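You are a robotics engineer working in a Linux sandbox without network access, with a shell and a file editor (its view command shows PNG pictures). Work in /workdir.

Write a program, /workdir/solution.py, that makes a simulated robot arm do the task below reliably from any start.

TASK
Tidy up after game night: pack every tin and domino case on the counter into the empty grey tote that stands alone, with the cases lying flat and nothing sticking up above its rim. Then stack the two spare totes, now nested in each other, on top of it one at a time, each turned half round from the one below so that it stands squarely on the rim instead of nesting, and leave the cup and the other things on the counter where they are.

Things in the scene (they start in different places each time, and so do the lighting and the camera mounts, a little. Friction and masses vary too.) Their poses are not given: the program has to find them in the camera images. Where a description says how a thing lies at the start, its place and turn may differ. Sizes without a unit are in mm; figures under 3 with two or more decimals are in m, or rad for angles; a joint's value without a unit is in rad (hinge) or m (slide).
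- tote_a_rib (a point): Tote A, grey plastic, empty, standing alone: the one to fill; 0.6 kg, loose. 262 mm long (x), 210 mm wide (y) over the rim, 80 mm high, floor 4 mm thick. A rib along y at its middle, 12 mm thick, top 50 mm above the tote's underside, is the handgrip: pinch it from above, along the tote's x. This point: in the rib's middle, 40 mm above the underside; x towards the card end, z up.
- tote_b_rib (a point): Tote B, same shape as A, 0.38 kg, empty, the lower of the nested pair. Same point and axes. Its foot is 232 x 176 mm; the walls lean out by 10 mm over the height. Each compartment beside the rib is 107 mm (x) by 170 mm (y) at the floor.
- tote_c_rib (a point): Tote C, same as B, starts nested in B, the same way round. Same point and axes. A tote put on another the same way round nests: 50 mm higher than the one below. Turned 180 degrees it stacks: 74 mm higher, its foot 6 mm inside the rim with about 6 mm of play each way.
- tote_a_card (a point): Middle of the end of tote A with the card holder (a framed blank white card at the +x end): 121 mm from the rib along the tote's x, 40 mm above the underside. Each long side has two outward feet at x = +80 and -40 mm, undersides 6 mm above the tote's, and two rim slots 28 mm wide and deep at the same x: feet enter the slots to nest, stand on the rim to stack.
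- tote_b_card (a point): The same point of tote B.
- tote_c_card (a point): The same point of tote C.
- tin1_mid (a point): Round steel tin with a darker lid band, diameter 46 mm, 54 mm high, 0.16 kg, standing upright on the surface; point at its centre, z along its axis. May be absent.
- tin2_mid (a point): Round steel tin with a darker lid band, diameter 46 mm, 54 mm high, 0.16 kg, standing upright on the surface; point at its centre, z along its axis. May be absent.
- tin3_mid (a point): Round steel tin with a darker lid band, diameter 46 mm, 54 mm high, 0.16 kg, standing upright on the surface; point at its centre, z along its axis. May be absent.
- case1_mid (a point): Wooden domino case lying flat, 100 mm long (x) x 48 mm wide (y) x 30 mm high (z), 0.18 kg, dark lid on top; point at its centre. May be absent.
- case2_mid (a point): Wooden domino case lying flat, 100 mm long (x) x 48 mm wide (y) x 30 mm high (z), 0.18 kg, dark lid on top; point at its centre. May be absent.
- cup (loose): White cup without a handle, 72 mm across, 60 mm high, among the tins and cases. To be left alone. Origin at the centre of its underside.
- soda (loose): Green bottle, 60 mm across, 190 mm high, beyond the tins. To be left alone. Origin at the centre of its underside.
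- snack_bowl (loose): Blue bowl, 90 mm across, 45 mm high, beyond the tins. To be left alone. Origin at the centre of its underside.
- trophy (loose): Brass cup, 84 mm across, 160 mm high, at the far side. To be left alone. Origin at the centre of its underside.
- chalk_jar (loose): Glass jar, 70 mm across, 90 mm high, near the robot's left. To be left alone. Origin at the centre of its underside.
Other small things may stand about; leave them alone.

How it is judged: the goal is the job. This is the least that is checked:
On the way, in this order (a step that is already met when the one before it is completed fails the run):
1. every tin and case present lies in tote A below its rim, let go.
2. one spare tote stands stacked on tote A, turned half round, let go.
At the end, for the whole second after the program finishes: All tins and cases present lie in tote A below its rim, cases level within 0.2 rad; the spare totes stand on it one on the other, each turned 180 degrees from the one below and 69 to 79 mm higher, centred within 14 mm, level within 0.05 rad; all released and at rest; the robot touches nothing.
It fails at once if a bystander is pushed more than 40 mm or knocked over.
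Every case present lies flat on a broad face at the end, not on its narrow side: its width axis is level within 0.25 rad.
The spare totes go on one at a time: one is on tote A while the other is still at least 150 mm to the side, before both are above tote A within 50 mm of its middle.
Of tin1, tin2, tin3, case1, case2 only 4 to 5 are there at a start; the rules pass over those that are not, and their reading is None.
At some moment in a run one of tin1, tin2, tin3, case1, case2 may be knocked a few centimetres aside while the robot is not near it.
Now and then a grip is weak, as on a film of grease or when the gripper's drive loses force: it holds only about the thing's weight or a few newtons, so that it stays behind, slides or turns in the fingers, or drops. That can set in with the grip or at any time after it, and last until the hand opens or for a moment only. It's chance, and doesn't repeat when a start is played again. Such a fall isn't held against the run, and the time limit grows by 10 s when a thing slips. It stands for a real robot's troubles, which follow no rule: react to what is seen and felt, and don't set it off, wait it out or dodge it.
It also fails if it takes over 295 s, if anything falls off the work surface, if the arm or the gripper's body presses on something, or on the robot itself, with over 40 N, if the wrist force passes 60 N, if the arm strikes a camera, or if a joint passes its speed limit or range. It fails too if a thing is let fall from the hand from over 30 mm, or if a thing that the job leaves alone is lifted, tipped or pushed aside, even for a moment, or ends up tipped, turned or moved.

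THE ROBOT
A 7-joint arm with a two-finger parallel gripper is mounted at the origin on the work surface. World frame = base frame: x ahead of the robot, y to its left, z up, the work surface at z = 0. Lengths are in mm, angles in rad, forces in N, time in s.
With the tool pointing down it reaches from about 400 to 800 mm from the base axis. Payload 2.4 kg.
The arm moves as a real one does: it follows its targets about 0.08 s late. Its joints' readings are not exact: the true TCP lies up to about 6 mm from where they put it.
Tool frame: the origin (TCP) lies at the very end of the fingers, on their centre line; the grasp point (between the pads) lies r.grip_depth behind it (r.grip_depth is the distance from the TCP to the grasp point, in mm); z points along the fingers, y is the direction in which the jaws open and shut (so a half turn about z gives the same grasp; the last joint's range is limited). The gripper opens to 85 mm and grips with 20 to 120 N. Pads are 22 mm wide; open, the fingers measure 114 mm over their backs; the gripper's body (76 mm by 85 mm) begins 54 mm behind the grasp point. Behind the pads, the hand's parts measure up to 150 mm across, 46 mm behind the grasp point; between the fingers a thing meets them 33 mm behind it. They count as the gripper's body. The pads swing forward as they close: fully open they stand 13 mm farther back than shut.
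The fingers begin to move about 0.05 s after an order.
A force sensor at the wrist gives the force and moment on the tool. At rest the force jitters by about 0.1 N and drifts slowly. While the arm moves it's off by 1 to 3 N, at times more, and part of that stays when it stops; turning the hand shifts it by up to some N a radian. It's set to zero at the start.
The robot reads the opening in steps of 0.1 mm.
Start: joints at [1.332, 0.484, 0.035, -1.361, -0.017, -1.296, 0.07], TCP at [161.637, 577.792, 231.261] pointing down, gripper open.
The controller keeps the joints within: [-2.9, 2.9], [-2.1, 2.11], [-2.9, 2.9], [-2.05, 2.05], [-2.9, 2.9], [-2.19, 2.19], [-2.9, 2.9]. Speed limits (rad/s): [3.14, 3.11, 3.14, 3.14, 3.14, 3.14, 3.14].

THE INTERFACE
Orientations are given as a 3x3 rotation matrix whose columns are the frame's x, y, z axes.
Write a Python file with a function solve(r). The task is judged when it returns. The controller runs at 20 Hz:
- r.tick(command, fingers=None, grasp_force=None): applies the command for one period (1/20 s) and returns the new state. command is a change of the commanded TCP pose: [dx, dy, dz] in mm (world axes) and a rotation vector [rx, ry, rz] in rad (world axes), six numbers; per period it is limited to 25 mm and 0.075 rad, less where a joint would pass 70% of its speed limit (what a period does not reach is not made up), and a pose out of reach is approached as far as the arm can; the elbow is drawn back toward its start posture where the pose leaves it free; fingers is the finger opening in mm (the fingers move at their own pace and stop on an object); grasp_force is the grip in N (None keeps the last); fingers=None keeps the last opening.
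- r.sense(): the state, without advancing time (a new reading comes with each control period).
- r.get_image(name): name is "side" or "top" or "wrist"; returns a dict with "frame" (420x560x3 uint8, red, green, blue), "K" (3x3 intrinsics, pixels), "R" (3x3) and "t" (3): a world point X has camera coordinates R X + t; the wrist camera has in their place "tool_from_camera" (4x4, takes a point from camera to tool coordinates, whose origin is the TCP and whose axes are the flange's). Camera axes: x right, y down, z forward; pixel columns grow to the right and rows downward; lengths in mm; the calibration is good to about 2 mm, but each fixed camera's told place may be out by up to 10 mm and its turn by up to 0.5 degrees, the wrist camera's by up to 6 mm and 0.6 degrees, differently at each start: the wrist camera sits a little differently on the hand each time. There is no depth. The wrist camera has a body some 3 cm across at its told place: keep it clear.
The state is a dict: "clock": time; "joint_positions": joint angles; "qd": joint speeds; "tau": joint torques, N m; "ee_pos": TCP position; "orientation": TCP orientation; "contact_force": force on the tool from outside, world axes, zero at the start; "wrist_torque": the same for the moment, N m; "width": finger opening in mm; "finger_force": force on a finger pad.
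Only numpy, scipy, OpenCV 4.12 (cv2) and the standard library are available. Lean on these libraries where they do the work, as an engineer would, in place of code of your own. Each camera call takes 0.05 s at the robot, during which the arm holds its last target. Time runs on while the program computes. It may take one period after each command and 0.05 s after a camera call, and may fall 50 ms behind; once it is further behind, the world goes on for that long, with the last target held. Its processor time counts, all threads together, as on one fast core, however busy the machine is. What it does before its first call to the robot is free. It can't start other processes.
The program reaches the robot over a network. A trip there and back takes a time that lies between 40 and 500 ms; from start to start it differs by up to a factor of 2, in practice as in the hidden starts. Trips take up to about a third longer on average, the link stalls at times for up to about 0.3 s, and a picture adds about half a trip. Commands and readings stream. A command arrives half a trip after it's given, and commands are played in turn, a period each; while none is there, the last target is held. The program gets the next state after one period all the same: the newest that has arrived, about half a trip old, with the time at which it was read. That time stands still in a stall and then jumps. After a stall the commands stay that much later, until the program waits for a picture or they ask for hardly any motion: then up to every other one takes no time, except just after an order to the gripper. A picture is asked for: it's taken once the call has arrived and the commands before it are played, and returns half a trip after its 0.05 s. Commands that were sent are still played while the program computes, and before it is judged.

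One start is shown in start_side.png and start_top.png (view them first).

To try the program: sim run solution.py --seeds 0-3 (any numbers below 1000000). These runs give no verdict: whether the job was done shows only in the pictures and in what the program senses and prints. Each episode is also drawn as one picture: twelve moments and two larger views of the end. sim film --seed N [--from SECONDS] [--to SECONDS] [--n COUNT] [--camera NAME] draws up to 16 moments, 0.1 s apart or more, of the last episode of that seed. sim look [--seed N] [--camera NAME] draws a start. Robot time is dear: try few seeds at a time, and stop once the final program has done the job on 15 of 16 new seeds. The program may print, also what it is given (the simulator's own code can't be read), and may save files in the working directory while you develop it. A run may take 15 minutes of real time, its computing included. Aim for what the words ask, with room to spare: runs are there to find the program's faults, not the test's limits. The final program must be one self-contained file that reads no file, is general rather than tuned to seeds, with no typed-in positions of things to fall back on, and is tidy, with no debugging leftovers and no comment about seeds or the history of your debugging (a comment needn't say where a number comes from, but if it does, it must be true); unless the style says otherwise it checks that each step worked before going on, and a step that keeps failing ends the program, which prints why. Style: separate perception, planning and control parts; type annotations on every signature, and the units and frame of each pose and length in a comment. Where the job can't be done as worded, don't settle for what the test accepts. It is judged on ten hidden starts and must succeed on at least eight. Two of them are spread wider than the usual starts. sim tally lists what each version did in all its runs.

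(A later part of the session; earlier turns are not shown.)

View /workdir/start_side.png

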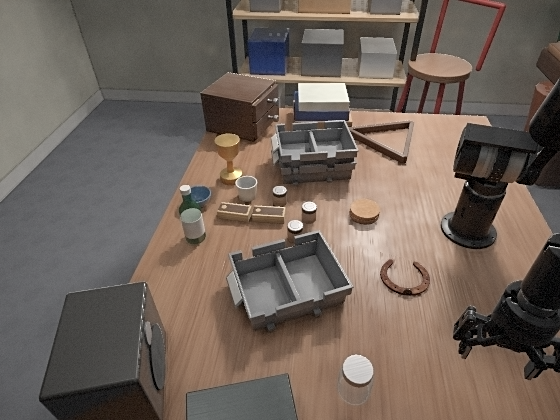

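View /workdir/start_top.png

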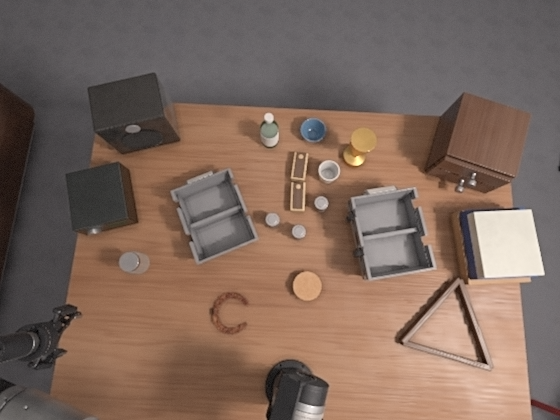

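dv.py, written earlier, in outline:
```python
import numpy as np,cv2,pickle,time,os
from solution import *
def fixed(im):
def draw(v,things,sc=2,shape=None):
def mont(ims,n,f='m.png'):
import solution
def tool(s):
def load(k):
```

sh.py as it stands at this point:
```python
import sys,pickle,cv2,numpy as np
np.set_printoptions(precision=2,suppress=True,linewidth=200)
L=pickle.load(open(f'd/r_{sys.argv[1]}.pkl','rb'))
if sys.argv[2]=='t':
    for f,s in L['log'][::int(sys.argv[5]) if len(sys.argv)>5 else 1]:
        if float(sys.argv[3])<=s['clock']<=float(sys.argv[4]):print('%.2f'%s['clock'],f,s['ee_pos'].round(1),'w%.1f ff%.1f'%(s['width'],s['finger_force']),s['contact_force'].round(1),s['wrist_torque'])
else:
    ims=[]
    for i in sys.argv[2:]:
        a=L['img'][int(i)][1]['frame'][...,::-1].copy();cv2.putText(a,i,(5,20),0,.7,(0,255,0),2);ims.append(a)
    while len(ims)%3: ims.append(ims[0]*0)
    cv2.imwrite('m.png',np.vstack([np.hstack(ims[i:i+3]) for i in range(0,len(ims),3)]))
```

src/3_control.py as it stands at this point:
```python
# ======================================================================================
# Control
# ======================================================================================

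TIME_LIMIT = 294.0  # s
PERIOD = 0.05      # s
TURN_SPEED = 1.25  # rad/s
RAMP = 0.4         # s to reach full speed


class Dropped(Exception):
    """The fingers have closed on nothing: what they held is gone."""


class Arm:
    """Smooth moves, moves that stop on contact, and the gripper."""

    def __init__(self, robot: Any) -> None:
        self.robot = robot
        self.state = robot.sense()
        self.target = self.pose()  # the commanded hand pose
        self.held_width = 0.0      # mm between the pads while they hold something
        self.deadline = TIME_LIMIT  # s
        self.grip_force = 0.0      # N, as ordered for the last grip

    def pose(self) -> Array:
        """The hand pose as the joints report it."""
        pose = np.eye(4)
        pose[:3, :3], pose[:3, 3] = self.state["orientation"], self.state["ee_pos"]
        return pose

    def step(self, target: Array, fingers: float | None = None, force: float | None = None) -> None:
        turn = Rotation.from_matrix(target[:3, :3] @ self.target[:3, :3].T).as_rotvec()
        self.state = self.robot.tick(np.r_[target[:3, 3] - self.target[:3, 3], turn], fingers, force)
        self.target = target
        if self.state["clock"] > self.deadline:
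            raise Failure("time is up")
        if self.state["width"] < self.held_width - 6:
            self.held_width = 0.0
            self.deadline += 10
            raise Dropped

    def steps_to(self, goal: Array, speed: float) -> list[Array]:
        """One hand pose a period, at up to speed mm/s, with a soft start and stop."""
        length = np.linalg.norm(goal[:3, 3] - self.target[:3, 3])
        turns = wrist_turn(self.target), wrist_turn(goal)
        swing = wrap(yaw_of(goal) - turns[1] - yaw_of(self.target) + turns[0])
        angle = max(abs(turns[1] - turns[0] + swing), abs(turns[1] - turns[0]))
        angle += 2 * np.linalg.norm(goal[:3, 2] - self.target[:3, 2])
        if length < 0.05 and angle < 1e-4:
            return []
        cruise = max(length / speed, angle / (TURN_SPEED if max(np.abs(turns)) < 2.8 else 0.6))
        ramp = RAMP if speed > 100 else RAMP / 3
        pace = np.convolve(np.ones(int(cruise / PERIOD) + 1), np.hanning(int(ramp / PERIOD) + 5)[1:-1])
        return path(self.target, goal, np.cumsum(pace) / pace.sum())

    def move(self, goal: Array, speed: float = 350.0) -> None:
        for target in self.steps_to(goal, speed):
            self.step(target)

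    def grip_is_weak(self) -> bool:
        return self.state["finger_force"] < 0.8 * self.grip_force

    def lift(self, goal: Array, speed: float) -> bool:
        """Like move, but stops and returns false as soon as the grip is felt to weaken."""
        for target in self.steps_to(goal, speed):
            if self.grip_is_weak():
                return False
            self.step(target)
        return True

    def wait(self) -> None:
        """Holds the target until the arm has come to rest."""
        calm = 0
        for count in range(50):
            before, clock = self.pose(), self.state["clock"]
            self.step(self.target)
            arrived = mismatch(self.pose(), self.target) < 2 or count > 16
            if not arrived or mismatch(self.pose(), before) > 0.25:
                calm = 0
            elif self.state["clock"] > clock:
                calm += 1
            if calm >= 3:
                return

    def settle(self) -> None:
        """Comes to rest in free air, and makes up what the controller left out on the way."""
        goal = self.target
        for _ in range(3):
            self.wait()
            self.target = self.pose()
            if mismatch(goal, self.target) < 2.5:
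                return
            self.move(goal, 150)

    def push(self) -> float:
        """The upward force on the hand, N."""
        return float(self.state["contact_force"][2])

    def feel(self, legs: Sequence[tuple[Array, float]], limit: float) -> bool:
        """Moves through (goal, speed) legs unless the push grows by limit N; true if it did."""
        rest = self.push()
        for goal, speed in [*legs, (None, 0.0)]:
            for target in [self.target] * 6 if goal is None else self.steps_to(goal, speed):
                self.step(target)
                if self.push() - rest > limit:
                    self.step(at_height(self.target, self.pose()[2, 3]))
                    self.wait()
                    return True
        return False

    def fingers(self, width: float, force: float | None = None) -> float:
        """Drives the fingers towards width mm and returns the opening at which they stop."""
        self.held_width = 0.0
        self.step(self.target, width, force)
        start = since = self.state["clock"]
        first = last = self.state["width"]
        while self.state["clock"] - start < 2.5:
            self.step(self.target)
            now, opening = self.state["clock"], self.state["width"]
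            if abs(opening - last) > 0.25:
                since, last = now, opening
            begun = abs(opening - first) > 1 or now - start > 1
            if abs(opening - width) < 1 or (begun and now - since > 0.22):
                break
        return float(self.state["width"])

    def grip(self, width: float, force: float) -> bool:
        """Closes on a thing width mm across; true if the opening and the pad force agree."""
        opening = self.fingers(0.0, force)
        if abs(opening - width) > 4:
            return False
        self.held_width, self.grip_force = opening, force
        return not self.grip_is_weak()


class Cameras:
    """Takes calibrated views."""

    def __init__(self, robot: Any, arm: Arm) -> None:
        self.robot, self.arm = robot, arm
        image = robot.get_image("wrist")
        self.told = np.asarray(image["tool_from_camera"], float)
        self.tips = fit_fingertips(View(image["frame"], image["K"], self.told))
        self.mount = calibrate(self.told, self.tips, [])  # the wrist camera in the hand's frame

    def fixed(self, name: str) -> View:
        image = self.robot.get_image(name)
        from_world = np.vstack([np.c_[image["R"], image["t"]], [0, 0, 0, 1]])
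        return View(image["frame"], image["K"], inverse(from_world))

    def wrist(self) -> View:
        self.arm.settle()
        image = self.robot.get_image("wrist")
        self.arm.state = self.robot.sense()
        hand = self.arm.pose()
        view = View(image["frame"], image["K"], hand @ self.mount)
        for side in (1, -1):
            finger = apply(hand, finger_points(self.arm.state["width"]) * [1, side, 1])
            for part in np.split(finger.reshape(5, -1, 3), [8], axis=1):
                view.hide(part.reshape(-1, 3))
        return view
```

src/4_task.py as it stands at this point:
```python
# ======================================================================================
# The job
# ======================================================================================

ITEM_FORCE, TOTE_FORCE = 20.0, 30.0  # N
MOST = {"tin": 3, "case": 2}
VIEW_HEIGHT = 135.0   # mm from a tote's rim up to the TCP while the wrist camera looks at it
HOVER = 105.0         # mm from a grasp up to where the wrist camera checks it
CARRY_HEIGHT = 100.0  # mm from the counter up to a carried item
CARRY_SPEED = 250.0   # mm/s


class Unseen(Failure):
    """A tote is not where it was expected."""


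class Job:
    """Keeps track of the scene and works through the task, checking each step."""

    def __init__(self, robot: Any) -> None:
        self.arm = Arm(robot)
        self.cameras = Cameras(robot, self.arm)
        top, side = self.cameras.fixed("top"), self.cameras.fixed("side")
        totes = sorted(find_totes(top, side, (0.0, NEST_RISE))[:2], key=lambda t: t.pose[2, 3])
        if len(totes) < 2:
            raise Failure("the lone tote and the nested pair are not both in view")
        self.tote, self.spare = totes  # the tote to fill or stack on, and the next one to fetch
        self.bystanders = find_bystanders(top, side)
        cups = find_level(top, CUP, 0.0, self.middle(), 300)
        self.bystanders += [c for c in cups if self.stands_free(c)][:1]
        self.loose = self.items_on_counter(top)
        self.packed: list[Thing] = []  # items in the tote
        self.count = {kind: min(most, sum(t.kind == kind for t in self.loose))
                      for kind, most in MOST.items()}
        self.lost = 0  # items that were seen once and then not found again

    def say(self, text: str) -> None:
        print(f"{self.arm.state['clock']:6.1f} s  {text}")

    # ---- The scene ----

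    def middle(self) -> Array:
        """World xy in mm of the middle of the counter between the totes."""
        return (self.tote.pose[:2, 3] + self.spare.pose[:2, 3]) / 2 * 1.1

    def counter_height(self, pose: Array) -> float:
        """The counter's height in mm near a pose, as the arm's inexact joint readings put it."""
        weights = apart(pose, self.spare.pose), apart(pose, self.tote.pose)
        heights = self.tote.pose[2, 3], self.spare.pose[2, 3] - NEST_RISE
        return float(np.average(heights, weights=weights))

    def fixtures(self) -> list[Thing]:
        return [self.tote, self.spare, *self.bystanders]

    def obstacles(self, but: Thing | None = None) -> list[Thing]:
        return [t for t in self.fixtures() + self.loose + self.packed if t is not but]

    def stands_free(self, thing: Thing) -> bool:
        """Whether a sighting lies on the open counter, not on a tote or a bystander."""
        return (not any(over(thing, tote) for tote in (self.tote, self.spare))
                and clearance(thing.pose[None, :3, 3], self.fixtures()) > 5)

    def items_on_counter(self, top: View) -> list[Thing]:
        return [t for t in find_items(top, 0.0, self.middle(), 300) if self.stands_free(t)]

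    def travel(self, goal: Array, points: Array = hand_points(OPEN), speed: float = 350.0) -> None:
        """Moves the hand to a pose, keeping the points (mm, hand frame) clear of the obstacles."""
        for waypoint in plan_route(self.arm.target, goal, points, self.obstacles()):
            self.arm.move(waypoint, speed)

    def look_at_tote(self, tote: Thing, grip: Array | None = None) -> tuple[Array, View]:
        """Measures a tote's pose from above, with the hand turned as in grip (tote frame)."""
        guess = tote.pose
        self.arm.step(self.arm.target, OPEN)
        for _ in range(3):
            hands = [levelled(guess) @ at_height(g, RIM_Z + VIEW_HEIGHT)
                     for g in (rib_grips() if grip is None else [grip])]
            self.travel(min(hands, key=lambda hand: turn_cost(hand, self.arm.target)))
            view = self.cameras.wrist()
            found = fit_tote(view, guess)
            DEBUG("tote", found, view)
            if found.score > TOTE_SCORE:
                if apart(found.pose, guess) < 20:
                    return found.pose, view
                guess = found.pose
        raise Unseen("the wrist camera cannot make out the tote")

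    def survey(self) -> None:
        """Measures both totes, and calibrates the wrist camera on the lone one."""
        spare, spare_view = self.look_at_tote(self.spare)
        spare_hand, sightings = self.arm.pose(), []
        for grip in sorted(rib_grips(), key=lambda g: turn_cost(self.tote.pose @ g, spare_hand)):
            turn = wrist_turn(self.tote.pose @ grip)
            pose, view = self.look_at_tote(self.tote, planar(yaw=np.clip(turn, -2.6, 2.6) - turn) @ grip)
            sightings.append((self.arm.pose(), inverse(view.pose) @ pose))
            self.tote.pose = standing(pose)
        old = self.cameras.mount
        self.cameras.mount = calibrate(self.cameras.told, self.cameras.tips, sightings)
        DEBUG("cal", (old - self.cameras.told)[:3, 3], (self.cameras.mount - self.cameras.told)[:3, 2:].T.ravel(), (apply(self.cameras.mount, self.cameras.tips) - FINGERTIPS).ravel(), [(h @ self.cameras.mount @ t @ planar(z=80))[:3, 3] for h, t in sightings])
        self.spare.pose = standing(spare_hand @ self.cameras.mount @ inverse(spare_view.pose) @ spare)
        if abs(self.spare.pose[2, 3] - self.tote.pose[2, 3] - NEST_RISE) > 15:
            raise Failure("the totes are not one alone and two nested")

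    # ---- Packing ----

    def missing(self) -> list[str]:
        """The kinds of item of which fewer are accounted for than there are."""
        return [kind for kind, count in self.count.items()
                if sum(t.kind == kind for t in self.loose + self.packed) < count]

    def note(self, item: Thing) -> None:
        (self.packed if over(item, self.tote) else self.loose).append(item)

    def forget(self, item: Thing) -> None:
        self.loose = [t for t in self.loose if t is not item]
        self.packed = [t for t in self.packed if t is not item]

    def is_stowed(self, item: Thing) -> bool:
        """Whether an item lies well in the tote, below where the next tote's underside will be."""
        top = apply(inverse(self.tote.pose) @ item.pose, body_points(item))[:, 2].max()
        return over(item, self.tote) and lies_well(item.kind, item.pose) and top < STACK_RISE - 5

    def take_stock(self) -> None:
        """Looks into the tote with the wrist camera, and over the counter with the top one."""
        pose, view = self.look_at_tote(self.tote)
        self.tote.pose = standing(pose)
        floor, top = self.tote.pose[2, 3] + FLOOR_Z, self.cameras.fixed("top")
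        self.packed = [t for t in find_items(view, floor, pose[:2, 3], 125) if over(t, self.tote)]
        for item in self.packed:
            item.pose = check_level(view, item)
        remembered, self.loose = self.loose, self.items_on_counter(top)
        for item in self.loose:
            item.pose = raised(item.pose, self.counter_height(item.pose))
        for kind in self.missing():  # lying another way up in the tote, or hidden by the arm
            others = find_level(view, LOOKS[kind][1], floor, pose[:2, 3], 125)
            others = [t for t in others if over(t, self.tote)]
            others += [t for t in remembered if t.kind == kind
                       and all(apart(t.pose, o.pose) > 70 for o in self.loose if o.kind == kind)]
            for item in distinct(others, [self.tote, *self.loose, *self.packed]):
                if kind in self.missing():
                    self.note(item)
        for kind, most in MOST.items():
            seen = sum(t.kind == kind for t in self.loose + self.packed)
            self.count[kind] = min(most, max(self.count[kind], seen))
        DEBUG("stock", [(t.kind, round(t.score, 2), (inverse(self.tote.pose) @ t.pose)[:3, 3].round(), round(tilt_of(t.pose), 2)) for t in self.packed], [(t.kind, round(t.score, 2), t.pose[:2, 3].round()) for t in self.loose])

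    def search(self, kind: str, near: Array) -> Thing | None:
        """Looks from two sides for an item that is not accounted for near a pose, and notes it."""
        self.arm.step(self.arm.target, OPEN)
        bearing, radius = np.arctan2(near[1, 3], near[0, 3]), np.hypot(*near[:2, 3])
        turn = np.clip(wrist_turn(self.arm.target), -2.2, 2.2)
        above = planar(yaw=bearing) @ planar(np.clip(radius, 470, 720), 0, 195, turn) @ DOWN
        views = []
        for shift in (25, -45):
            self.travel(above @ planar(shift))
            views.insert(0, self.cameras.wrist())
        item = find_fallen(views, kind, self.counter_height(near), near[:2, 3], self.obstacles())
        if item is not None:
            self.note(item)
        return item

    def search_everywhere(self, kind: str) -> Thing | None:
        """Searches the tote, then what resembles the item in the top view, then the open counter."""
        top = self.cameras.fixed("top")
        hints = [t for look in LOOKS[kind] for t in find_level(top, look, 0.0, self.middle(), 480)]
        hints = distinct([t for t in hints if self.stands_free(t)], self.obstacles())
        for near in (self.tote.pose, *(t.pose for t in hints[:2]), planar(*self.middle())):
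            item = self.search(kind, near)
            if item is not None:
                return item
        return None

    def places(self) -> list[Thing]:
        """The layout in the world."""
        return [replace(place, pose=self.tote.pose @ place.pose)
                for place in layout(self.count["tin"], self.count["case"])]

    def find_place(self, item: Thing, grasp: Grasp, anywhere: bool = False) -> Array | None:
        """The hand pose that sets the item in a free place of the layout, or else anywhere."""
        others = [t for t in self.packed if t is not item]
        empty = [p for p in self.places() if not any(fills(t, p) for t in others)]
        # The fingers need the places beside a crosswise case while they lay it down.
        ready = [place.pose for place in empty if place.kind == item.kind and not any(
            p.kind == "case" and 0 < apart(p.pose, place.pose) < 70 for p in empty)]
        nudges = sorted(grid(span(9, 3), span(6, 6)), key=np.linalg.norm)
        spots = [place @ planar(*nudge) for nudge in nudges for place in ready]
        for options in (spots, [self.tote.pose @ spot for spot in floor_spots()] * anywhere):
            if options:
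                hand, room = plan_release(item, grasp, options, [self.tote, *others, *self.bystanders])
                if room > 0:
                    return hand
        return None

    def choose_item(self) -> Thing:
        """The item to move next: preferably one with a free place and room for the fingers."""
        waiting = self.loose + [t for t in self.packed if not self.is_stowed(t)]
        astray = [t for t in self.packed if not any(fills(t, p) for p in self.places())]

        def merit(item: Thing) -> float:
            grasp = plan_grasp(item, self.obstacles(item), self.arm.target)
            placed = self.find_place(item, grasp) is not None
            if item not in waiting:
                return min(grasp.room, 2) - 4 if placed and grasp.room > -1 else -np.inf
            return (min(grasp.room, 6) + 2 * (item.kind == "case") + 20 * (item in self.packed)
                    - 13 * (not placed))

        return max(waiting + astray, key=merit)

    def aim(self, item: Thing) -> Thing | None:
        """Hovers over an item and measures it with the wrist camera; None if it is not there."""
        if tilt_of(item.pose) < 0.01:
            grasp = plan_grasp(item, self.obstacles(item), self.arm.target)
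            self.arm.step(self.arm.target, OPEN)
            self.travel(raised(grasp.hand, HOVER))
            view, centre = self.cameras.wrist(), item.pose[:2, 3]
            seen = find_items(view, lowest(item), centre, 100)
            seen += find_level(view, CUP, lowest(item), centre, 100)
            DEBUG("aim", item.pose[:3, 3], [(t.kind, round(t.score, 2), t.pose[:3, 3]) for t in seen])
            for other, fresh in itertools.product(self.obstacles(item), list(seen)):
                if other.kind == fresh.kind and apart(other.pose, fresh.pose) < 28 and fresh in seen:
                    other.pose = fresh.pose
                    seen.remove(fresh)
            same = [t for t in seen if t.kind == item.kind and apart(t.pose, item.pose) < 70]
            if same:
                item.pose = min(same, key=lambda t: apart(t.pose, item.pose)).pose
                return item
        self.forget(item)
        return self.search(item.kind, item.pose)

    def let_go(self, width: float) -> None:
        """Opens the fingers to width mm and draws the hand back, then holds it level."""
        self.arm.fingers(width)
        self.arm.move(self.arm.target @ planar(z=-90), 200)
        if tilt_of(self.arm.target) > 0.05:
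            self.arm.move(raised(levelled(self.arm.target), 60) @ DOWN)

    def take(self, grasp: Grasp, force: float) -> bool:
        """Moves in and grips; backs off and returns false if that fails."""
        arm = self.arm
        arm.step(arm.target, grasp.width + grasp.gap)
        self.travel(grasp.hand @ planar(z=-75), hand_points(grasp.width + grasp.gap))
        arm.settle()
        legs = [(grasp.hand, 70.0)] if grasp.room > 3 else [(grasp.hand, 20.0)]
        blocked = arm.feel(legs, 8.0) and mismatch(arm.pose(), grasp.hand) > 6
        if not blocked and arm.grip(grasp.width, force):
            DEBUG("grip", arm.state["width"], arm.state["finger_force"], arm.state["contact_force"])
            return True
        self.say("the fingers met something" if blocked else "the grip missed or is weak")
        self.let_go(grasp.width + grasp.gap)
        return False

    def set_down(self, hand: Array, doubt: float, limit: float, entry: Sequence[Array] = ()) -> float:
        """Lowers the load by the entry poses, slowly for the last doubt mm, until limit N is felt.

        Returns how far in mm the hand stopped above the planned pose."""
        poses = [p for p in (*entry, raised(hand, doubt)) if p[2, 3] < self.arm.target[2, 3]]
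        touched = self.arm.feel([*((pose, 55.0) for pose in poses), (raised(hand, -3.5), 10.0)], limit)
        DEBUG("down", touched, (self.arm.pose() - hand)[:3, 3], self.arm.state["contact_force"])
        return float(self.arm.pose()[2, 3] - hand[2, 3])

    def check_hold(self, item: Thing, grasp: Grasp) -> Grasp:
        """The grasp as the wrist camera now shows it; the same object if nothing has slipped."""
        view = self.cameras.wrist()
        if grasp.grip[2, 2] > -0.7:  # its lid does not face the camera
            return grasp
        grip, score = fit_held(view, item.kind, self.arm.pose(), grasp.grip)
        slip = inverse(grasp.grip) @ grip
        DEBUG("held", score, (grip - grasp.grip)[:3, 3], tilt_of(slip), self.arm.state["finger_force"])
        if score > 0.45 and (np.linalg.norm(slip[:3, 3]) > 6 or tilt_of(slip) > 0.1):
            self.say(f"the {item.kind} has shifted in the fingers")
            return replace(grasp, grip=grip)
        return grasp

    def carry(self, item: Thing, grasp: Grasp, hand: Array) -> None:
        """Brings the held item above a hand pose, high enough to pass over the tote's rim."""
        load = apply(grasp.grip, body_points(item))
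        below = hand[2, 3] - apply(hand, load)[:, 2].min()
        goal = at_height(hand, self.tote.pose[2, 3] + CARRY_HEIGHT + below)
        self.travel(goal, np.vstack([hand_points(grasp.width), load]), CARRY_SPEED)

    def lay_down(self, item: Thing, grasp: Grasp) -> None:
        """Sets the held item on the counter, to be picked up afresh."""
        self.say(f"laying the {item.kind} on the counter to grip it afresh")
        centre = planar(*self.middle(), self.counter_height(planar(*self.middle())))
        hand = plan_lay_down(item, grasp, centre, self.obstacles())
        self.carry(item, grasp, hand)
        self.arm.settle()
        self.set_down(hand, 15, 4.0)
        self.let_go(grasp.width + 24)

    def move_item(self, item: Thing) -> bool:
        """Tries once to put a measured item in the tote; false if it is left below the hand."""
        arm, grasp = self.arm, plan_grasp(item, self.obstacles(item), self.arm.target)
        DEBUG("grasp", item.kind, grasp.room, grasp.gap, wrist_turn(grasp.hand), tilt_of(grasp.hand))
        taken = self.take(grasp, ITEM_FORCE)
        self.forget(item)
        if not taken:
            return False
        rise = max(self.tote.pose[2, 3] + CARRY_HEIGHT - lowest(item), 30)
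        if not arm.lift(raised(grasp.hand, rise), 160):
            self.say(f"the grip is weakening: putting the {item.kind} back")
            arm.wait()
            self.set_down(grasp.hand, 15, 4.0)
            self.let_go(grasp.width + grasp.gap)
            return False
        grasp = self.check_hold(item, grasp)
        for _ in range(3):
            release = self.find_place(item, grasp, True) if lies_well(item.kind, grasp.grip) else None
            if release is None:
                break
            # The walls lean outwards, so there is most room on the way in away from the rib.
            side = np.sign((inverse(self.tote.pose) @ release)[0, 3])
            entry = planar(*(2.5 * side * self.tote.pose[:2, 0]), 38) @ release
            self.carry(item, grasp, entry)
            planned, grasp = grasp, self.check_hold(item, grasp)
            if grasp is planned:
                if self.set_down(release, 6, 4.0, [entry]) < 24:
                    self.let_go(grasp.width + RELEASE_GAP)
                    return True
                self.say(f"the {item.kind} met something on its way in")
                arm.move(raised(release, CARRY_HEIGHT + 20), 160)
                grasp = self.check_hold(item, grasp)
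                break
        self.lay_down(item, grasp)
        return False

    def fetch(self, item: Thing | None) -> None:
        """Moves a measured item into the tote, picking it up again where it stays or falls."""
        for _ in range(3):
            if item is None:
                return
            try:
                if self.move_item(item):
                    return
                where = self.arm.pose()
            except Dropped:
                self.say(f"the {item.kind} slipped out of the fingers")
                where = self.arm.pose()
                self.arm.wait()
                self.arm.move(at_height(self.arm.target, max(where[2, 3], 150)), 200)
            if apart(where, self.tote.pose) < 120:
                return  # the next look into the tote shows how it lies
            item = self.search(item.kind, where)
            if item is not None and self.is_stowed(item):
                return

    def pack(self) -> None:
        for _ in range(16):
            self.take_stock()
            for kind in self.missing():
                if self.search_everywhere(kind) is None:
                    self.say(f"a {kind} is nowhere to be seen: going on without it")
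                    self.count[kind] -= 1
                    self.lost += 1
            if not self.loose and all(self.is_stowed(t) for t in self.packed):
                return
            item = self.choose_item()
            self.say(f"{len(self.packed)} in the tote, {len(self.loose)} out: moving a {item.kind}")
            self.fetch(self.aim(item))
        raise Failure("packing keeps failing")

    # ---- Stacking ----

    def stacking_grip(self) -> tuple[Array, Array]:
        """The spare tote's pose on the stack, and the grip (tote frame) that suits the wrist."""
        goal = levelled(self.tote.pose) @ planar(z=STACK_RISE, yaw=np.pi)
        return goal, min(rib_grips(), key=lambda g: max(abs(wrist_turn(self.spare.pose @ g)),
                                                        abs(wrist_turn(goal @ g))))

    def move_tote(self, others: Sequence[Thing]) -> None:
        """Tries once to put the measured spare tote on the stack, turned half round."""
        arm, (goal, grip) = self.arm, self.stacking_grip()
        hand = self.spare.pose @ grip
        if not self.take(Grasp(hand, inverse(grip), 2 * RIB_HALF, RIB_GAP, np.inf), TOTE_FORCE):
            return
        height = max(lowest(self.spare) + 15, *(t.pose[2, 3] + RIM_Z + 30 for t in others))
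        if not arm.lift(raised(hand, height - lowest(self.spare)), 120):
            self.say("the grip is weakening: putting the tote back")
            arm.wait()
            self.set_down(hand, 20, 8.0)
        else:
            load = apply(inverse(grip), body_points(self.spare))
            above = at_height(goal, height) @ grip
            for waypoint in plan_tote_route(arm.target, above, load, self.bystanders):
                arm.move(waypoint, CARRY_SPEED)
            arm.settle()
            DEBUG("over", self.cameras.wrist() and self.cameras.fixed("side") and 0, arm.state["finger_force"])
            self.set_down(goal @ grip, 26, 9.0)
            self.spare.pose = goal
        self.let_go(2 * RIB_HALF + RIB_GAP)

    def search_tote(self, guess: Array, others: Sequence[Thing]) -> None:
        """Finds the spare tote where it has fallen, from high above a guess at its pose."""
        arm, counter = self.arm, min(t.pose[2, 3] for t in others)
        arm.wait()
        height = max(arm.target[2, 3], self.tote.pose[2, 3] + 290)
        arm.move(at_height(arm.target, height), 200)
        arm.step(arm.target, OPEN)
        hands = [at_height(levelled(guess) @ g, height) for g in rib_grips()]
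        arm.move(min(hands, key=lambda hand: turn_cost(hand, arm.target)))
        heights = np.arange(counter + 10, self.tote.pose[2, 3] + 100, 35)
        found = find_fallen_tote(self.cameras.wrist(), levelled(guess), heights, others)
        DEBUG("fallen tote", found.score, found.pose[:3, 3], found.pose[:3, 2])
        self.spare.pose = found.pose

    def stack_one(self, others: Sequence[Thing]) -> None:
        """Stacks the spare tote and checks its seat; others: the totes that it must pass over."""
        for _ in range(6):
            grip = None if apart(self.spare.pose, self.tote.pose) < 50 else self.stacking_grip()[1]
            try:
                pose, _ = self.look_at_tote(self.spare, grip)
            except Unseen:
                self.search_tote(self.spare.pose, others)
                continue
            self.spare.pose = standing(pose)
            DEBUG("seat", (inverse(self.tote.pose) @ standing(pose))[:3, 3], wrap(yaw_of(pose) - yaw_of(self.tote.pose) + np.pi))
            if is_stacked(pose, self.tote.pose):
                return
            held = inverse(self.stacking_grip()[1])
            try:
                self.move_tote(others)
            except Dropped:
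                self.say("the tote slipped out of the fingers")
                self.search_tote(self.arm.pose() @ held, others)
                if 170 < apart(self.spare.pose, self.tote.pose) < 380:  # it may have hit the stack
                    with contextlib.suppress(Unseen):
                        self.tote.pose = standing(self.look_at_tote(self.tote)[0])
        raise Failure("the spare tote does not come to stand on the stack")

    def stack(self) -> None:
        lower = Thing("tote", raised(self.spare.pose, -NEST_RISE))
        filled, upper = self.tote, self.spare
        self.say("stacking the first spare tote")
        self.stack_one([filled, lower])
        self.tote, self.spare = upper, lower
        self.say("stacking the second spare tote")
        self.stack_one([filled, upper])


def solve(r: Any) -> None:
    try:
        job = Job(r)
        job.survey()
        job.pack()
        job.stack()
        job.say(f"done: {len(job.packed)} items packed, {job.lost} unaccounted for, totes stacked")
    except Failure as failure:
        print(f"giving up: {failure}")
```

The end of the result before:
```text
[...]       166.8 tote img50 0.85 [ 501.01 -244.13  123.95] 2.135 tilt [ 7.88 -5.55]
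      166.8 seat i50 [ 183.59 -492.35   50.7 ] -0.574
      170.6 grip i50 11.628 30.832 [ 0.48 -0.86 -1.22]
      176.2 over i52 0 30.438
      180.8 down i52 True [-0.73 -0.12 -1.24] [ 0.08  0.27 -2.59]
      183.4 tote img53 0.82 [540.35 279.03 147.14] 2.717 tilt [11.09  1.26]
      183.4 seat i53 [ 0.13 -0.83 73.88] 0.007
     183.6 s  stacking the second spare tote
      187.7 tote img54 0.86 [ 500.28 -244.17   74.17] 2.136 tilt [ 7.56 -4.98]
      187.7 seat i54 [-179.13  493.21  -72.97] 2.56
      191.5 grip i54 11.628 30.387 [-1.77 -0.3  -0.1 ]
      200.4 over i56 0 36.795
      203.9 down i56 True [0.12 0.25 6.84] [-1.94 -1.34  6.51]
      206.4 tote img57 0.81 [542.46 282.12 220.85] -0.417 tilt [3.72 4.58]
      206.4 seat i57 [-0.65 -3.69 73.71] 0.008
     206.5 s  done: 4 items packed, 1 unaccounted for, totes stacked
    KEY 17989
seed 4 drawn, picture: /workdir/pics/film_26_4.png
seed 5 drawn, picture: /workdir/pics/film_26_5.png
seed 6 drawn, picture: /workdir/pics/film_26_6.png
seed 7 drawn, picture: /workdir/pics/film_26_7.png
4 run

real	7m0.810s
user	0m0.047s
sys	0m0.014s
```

```bash
cd /workdir; for k in 117506 17989 28082 44324; do cp d/r_$k.pkl d/r_a$k.pkl; done; cat > a6.py <<'E'
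from dv import *
out=[]
for k,i in(('a117506',9),('a117506',28),('a28082',9),('a44324',9)):
    L=load(k);v=wv(L,i);h=tool(L['img'][i][2]);g=inverse(planar(z=-4)@DOWN)
    gr,sc=fit_held(v,'case',h,g);print(sc,gr[:3,3],gr[0,2])
    out.append(draw(v,[Thing('case',h@g)],shape=CASE.shape)[240:,200:920])
L=load('a17989');v=wv(L,28);CASE.least=.3
I=find_level(v,CASE,-2.7,np.array([540,280]),125);print([t.score for t in I]);out.append(draw(v,I,shape=CASE.shape)[40:640,200:920])
out.append(draw(wv(L,55),[])[:600,200:920])
mont(out,3)
E
python3 a6.py; python3 sh.py a17989 t 191.5 200 4
```

View /workdir/m.png

```text
0.6925867795944214 [-3.52  0.07 -2.73] -0.3039565984781919
0.834478497505188 [ 2.92  0.1  -2.54] -0.15342324938401436
0.7472007870674133 [ 1.37  0.99 -0.42] -0.14654614066353666
0.8062947392463684 [-1.7   0.34 -5.54] 0.006442023557012251
[0.786889374256134, 0.49887534976005554, 0.49715229868888855, 0.44117289781570435, 0.42209339141845703, 0.40973877906799316, 0.40353038907051086, 0.3532496392726898]
191.57 None [ 500.1 -244.1   13.8] w11.6 ff30.4 [-1.7 -0.5 -0.1] [ 0.08  0.06 -0.06]
191.79 None [ 499.9 -244.    13.9] w11.6 ff29.8 [-2.2 -0.2 -4. ] [ 0.03  0.06 -0.03]
191.98 None [ 498.6 -243.6   20.6] w11.6 ff29.8 [-2.3 -0.1 -4.4] [ 0.01  0.05 -0.02]
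192.18 None [ 499.5 -244.    42.2] w11.6 ff29.8 [-2.9 -0.2 -4.2] [ 0.01  0.03 -0.03]
192.38 None [ 500.1 -244.1   66.4] w11.6 ff29.8 [-1.9  0.5 -3.7] [ 0.    0.04 -0.03]
192.59 None [ 500.  -244.1   90.7] w11.6 ff29.8 [-2.1  0.1 -4.1] [ 0.01  0.04 -0.02]
192.79 None [ 500.  -244.1  114.3] w11.6 ff29.8 [-1.9 -0.7 -4.3] [ 0.01  0.05 -0.03]
192.97 None [ 500.  -244.1  135.9] w11.6 ff29.8 [-2.3 -0.9 -4.4] [-0.    0.04 -0.03]
193.18 None [ 500.  -244.1  160.5] w11.6 ff29.8 [-1.9 -0.5 -3.5] [ 0.01  0.04 -0.03]
193.38 None [ 500.2 -244.2  182.4] w11.6 ff29.8 [-2.5 -1.  -4.5] [ 0.01  0.05 -0.03]
193.58 None [ 500.3 -244.2  195.8] w11.6 ff29.8 [-2.1 -0.4 -3.8] [ 0.01  0.04 -0.03]
193.78 None [ 500.2 -244.1  196.7] w11.6 ff29.8 [-2.5 -0.4 -4.1] [-0.    0.05 -0.03]
193.98 None [ 499.4 -236.1  197. ] w11.6 ff29.8 [-1.6 -2.1 -5.1] [-0.13  0.05 -0.03]
193.98 None [ 499.4 -236.1  197. ] w11.6 ff29.8 [-1.6 -2.1 -5.1] [-0.13  0.05 -0.03]
194.38 None [ 499.  -201.6  197.2] w11.6 ff29.8 [-1.  -3.8 -2.6] [-0.35 -0.06 -0.02]
194.51 None [ 494.5 -174.9  196.2] w11.6 ff29.8 [-3.  -0.3 -4.4] [ 0.    0.07 -0.03]
194.79 None [ 481.4 -111.   197. ] w11.6 ff29.8 [-2.3  0.2 -3.8] [ 0.07  0.06 -0.02]
194.98 None [474.7 -89.1 197.2] w11.6 ff29.8 [-2.3  0.3 -4.5] [ 0.07  0.06 -0.03]
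195.19 None [472.8 -83.3 196.9] w11.6 ff29.8 [-2.2 -0.2 -3.8] [ 0.01  0.03 -0.03]
195.38 None [472.8 -83.1 196.8] w11.6 ff29.8 [-2.2 -0.6 -3.7] [-0.05  0.05 -0.04]
195.58 None [473.9 -75.  196.6] w11.6 ff29.8 [-2.1 -0.5 -4.1] [-0.    0.04 -0.03]
195.78 None [475.7 -63.  196.6] w11.6 ff29.8 [-2.8 -0.8 -3.4] [-0.    0.05 -0.03]
195.98 None [477.1 -51.2 196.6] w11.6 ff29.8 [-1.8 -1.1 -4.5] [-0.01  0.05 -0.03]
196.18 None [478.2 -39.4 196.6] w11.6 ff29.8 [-1.8 -0.8 -3.8] [-0.01  0.05 -0.03]
196.39 None [479.1 -27.9 196.6] w11.6 ff29.8 [-2.1 -1.8 -4.4] [-0.02  0.05 -0.03]
196.58 None [479.6 -16.7 196.6] w11.6 ff29.8 [-0.8 -0.3 -3.7] [-0.02  0.04 -0.03]
196.78 None [479.8  -4.8 196.6] w11.6 ff29.8 [-1.  -1.6 -4. ] [-0.02  0.03 -0.03]
196.97 None [479.8   6.6 196.6] w11.6 ff29.8 [ 0.1 -1.6 -3.4] [-0.03  0.03 -0.03]
197.18 None [479.5  19.  196.6] w11.6 ff29.8 [-0.5 -1.6 -4.2] [-0.03  0.02 -0.02]
197.38 None [478.9  30.9 196.6] w11.6 ff29.8 [-0.  -0.9 -3.6] [-0.03  0.03 -0.01]
197.59 None [477.9  43.3 196.6] w11.6 ff29.8 [ 0.  -1.3 -4.2] [-0.03  0.02 -0.01]
197.78 None [476.8  54.1 196.6] w11.6 ff29.8 [-0.2 -0.8 -3.4] [-0.03  0.01 -0.01]
197.99 None [475.2  66.9 196.6] w11.3 ff36.9 [ 2.4 -0.2 -5.6] [ 0.1  -0.24 -0.03]
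198.18 None [473.5  78.2 196.6] w11.3 ff36.8 [-0.5  0.2 -3.9] [-0.   -0.   -0.01]
198.38 None [471.6  88.8 196.6] w11.3 ff36.8 [ 0.5 -0.3 -3.9] [0.02 0.   0.01]
198.58 None [470.   93.7 196.6] w11.3 ff36.8 [ 0.   0.  -4.5] [-0.01  0.03  0.01]
198.78 None [470.9  94.3 197. ] w11.3 ff36.8 [-0.4 -0.2 -3.9] [-0.04  0.03 -0.  ]
198.99 None [479.8 109.7 197.1] w11.3 ff36.8 [-0.9  0.1 -3.8] [-0.04  0.07  0.  ]
199.18 None [499.2 144.7 196.8] w11.3 ff36.8 [ 0.2 -0.5 -4.6] [-0.04 -0.01  0.  ]
199.38 None [517.9 190.9 196.4] w11.3 ff36.8 [-1.1 -0.3 -4.1] [-0.02 -0.   -0.  ]
199.58 None [532.3 239.  196.2] w11.3 ff36.8 [ 0.5  0.1 -2.1] [ 0.03 -0.02 -0.  ]
199.78 None [539.1 274.5 195.6] w11.3 ff36.8 [ 0.1  0.9 -3.9] [ 0.1  -0.03 -0.  ]
199.98 None [540.1 279.2 196.5] w11.3 ff36.8 [ 0.2 -0.4 -4. ] [-0.01 -0.   -0.01]
```

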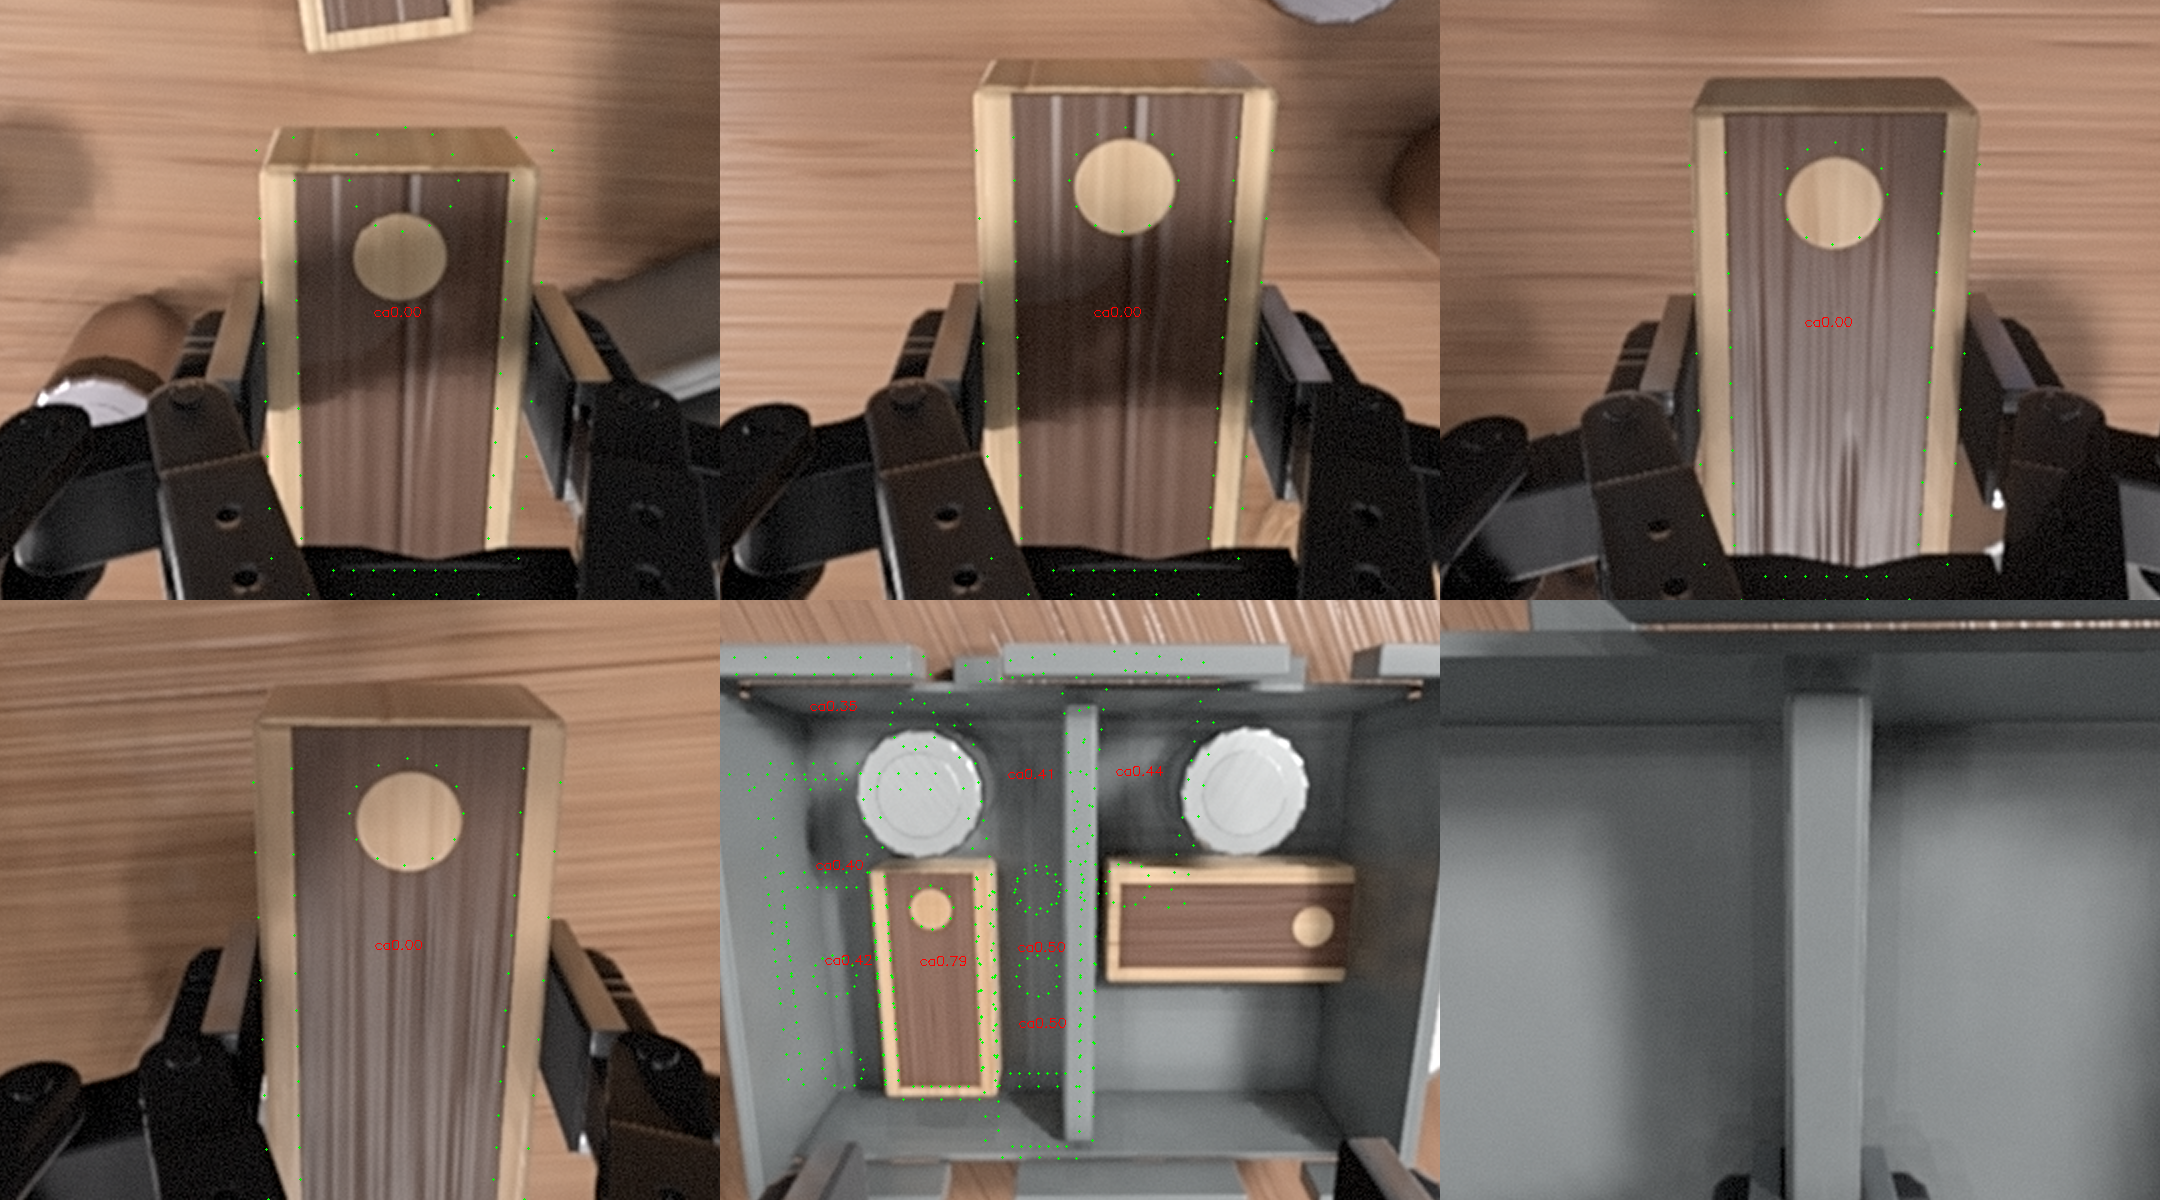

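```bash
cd /workdir; python3 - <<'E'
s=open('src/1_percep.py').read()
s=s.replace("return np.where((abs(x) < 50) & (abs(y) < 24), 1.0, 0.35) * ~lid","return (abs(x) < 50) & (abs(y) < 24) & ~lid")
s=s.replace('''    def thing(self''','''    def prepare(self, image: Array, step: float) -> Array:
        """For a lid, keeps only the narrow light parts of a picture that has step mm a pixel."""
        kernel = np.ones((2 * round(10 / step) + 1,) * 2, np.uint8)
        return np.sqrt(cv2.morphologyEx(image, cv2.MORPH_TOPHAT, kernel) + 20) if self is CASE else image

    def thing(self''')
s=s.replace("image = images[look.shape.plane]","image = look.prepare(images[look.shape.plane], 1.5)").replace("image = sample(view.planes[look.shape.plane], pixels)","image = look.prepare(sample(view.planes[look.shape.plane], pixels), step)")
s=s.replace("(2.0, 0.4, 0.4)","(1.0, 0.4, 0.4)").replace("centre, reach, 8)","centre, reach, 10)")
s=s.replace('''                thing = look.thing(fitted, score - 0.03 * (spread[3] > 0))
                if thing.score > look.least and lowest(thing) > base - 8:
                    found.append(thing)
''','''                thing = look.thing(fitted, score - 0.03 * (spread[3] > 0) - 0.06 * (look.paint is not paint_lid and kind == "case"))
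                clear = lowest(thing) - base
                if score > look.least and clear > -8:
                    found.append(thing)
''').replace(''' - 0.06 * (look.paint is not paint_lid and kind == "case"))
                clear = lowest(thing) - base
                if score > look.least and clear > -8:''',''' - 0.05 * (look is not LOOKS[kind][0]))
                if score > look.least and lowest(thing) > base - 8:''').replace('''thing = look.thing(fitted, score - 0.03 * (spread[3] > 0) - 0.05 * (look is not LOOKS[kind][0]))''','''oddness = 0.03 * (spread[3] > 0) + 0.05 * (look is not LOOKS[kind][0])
                thing = look.thing(fitted, score - oddness)''').replace("(4, 4, 2, 0, 0, 0.1)","(4, 4, 0, 0, 0, 0.1)").replace("(0, 35))","(0, 30))")
open('src/1_percep.py','w').write(s)
s=open('src/3_control.py').read()
s=s.replace("        return view\n","        view.hide(apply(hand, grid([0, 20], [-45, 45], [-75])))  # the palm\n        return view\n")
open('src/3_control.py','w').write(s)
s=open('src/4_task.py').read()
s=s.replace('''        self.packed = [t for t in find_items(view''','''        remembered = self.packed + self.loose
        self.packed = [t for t in find_items(view''').replace("remembered, self.loose = self.loose, self.items_on_counter(top)","self.loose = self.items_on_counter(top)")
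s=s.replace("or hidden by the arm","or hidden from view")
s=s.replace('''        if item is not None:
            self.note(item)
        return item''','''        if item is not None:
            if over(item, self.tote):
                item.pose = raised(item.pose, max(self.tote.pose[2, 3] + FLOOR_Z - lowest(item), 0))
            self.note(item)
        return item''')
open('src/4_task.py','w').write(s)
E
cat > a7.py <<'E'
from dv import *
for k,i in(('a117506',28),('a28082',9)):
    L=load(k);v=wv(L,i);h=tool(L['img'][i][2]);print(v.project(apply(h,grid([15,18,20,25],[0],[-75])))[:,1])
CASE.least=.45
for k in('115453','a117506','a28082','a44324','a17989'):
    L=load(k);o={'top':[],'tote':[],'held':[]};T={i:p for i,p,_ in L['dbg']}
    for i,(n,im,s) in enumerate(L['img'][:50]):
        v=wv(L,i);h=tool(s)
        f=lambda I:'/'.join('%d'%(100*t.score) for t in I if t.kind=='case')
        if n=='top':o['top'].append(f(find_items(v,0,np.array([580,0]),260)))
        elif i in T and T[i][2,3]<10:o['tote'].append(f(find_items(v,T[i][2,3]+4,T[i][:2,3],125)))
        elif n=='wrist' and 47<s['width']<48:
            v.hide(apply(h, grid([0, 20], [-45, 45], [-75])));gr,sc=fit_held(v,'case',h,inverse(planar(z=-4)@DOWN));o['held'].append('%.2f %.1f %.1f %.2f'%(sc,gr[0,3],gr[2,3]+4,gr[0,2]))
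    for a in o.items():print(k,*a)
E
python3 a7.py
```

```text
[385.18 373.56 365.67 345.42]
[390.   378.74 371.09 351.49]
115453 top ['90/89', '90/89', '90/86', '86/84', '86/84', '85/84', '90/84', '85']
115453 tote ['', '', '', '95/49', '95/49', '95/50', '94/49', '94', '94/90/47', '']
115453 held ['0.81 0.6 -1.5 0.00', '0.82 0.5 -1.3 0.00', '0.78 -0.5 -2.1 0.03', '0.83 0.1 -1.8 0.01']
a117506 top ['88/88', '88/88', '91/89', '91', '91']
a117506 tote ['', '', '', '', '93/53', '92/53', '93/55']
a117506 held ['0.61 -14.9 3.8 -0.03', '0.71 -2.3 -4.8 0.07', '0.70 -2.3 -6.1 0.05', '0.72 -2.3 0.8 0.01', '0.73 -2.1 0.5 0.01', '0.67 -1.7 2.3 -0.03', '0.73 -2.1 0.6 0.01', '0.70 -1.7 -2.6 0.03', '0.70 -1.3 -5.5 0.06', '0.71 -1.9 -6.0 0.04', '0.71 -1.8 -2.5 0.03', '0.71 -2.6 -5.0 0.06', '0.71 -2.2 -5.4 0.04']
a28082 top ['87/86', '87/82', '87', '87', '87', '']
a28082 tote ['', '', '', '93/49', '93/48', '93/49', '93/92', '']
a28082 held ['0.62 -3.1 -2.0 0.04', '0.74 -2.9 3.1 0.05', '0.68 -1.6 -0.7 0.02', '0.78 -1.5 5.4 -0.04']
a44324 top ['86', '86', '', '', '', '']
a44324 tote ['', '', '', '94/45', '93/50', '93/50', '93/51', '']
a44324 held ['0.70 -1.6 -1.4 0.00', '0.72 -1.9 -1.1 0.01']
a17989 top ['89/89', '89/89', '89/88', '90/85/60', '89/85/60', '90/85/60', '90/85/61', '83/77/63']
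a17989 tote ['', '', '', '89', '91/88/45', '91/89/47', '91/89', '91/88/50']
a17989 held ['0.72 -2.0 -0.4 0.02', '0.73 -1.9 -0.3 0.02', '0.72 -1.8 -4.9 0.02', '0.69 -1.5 -5.4 0.01']
```

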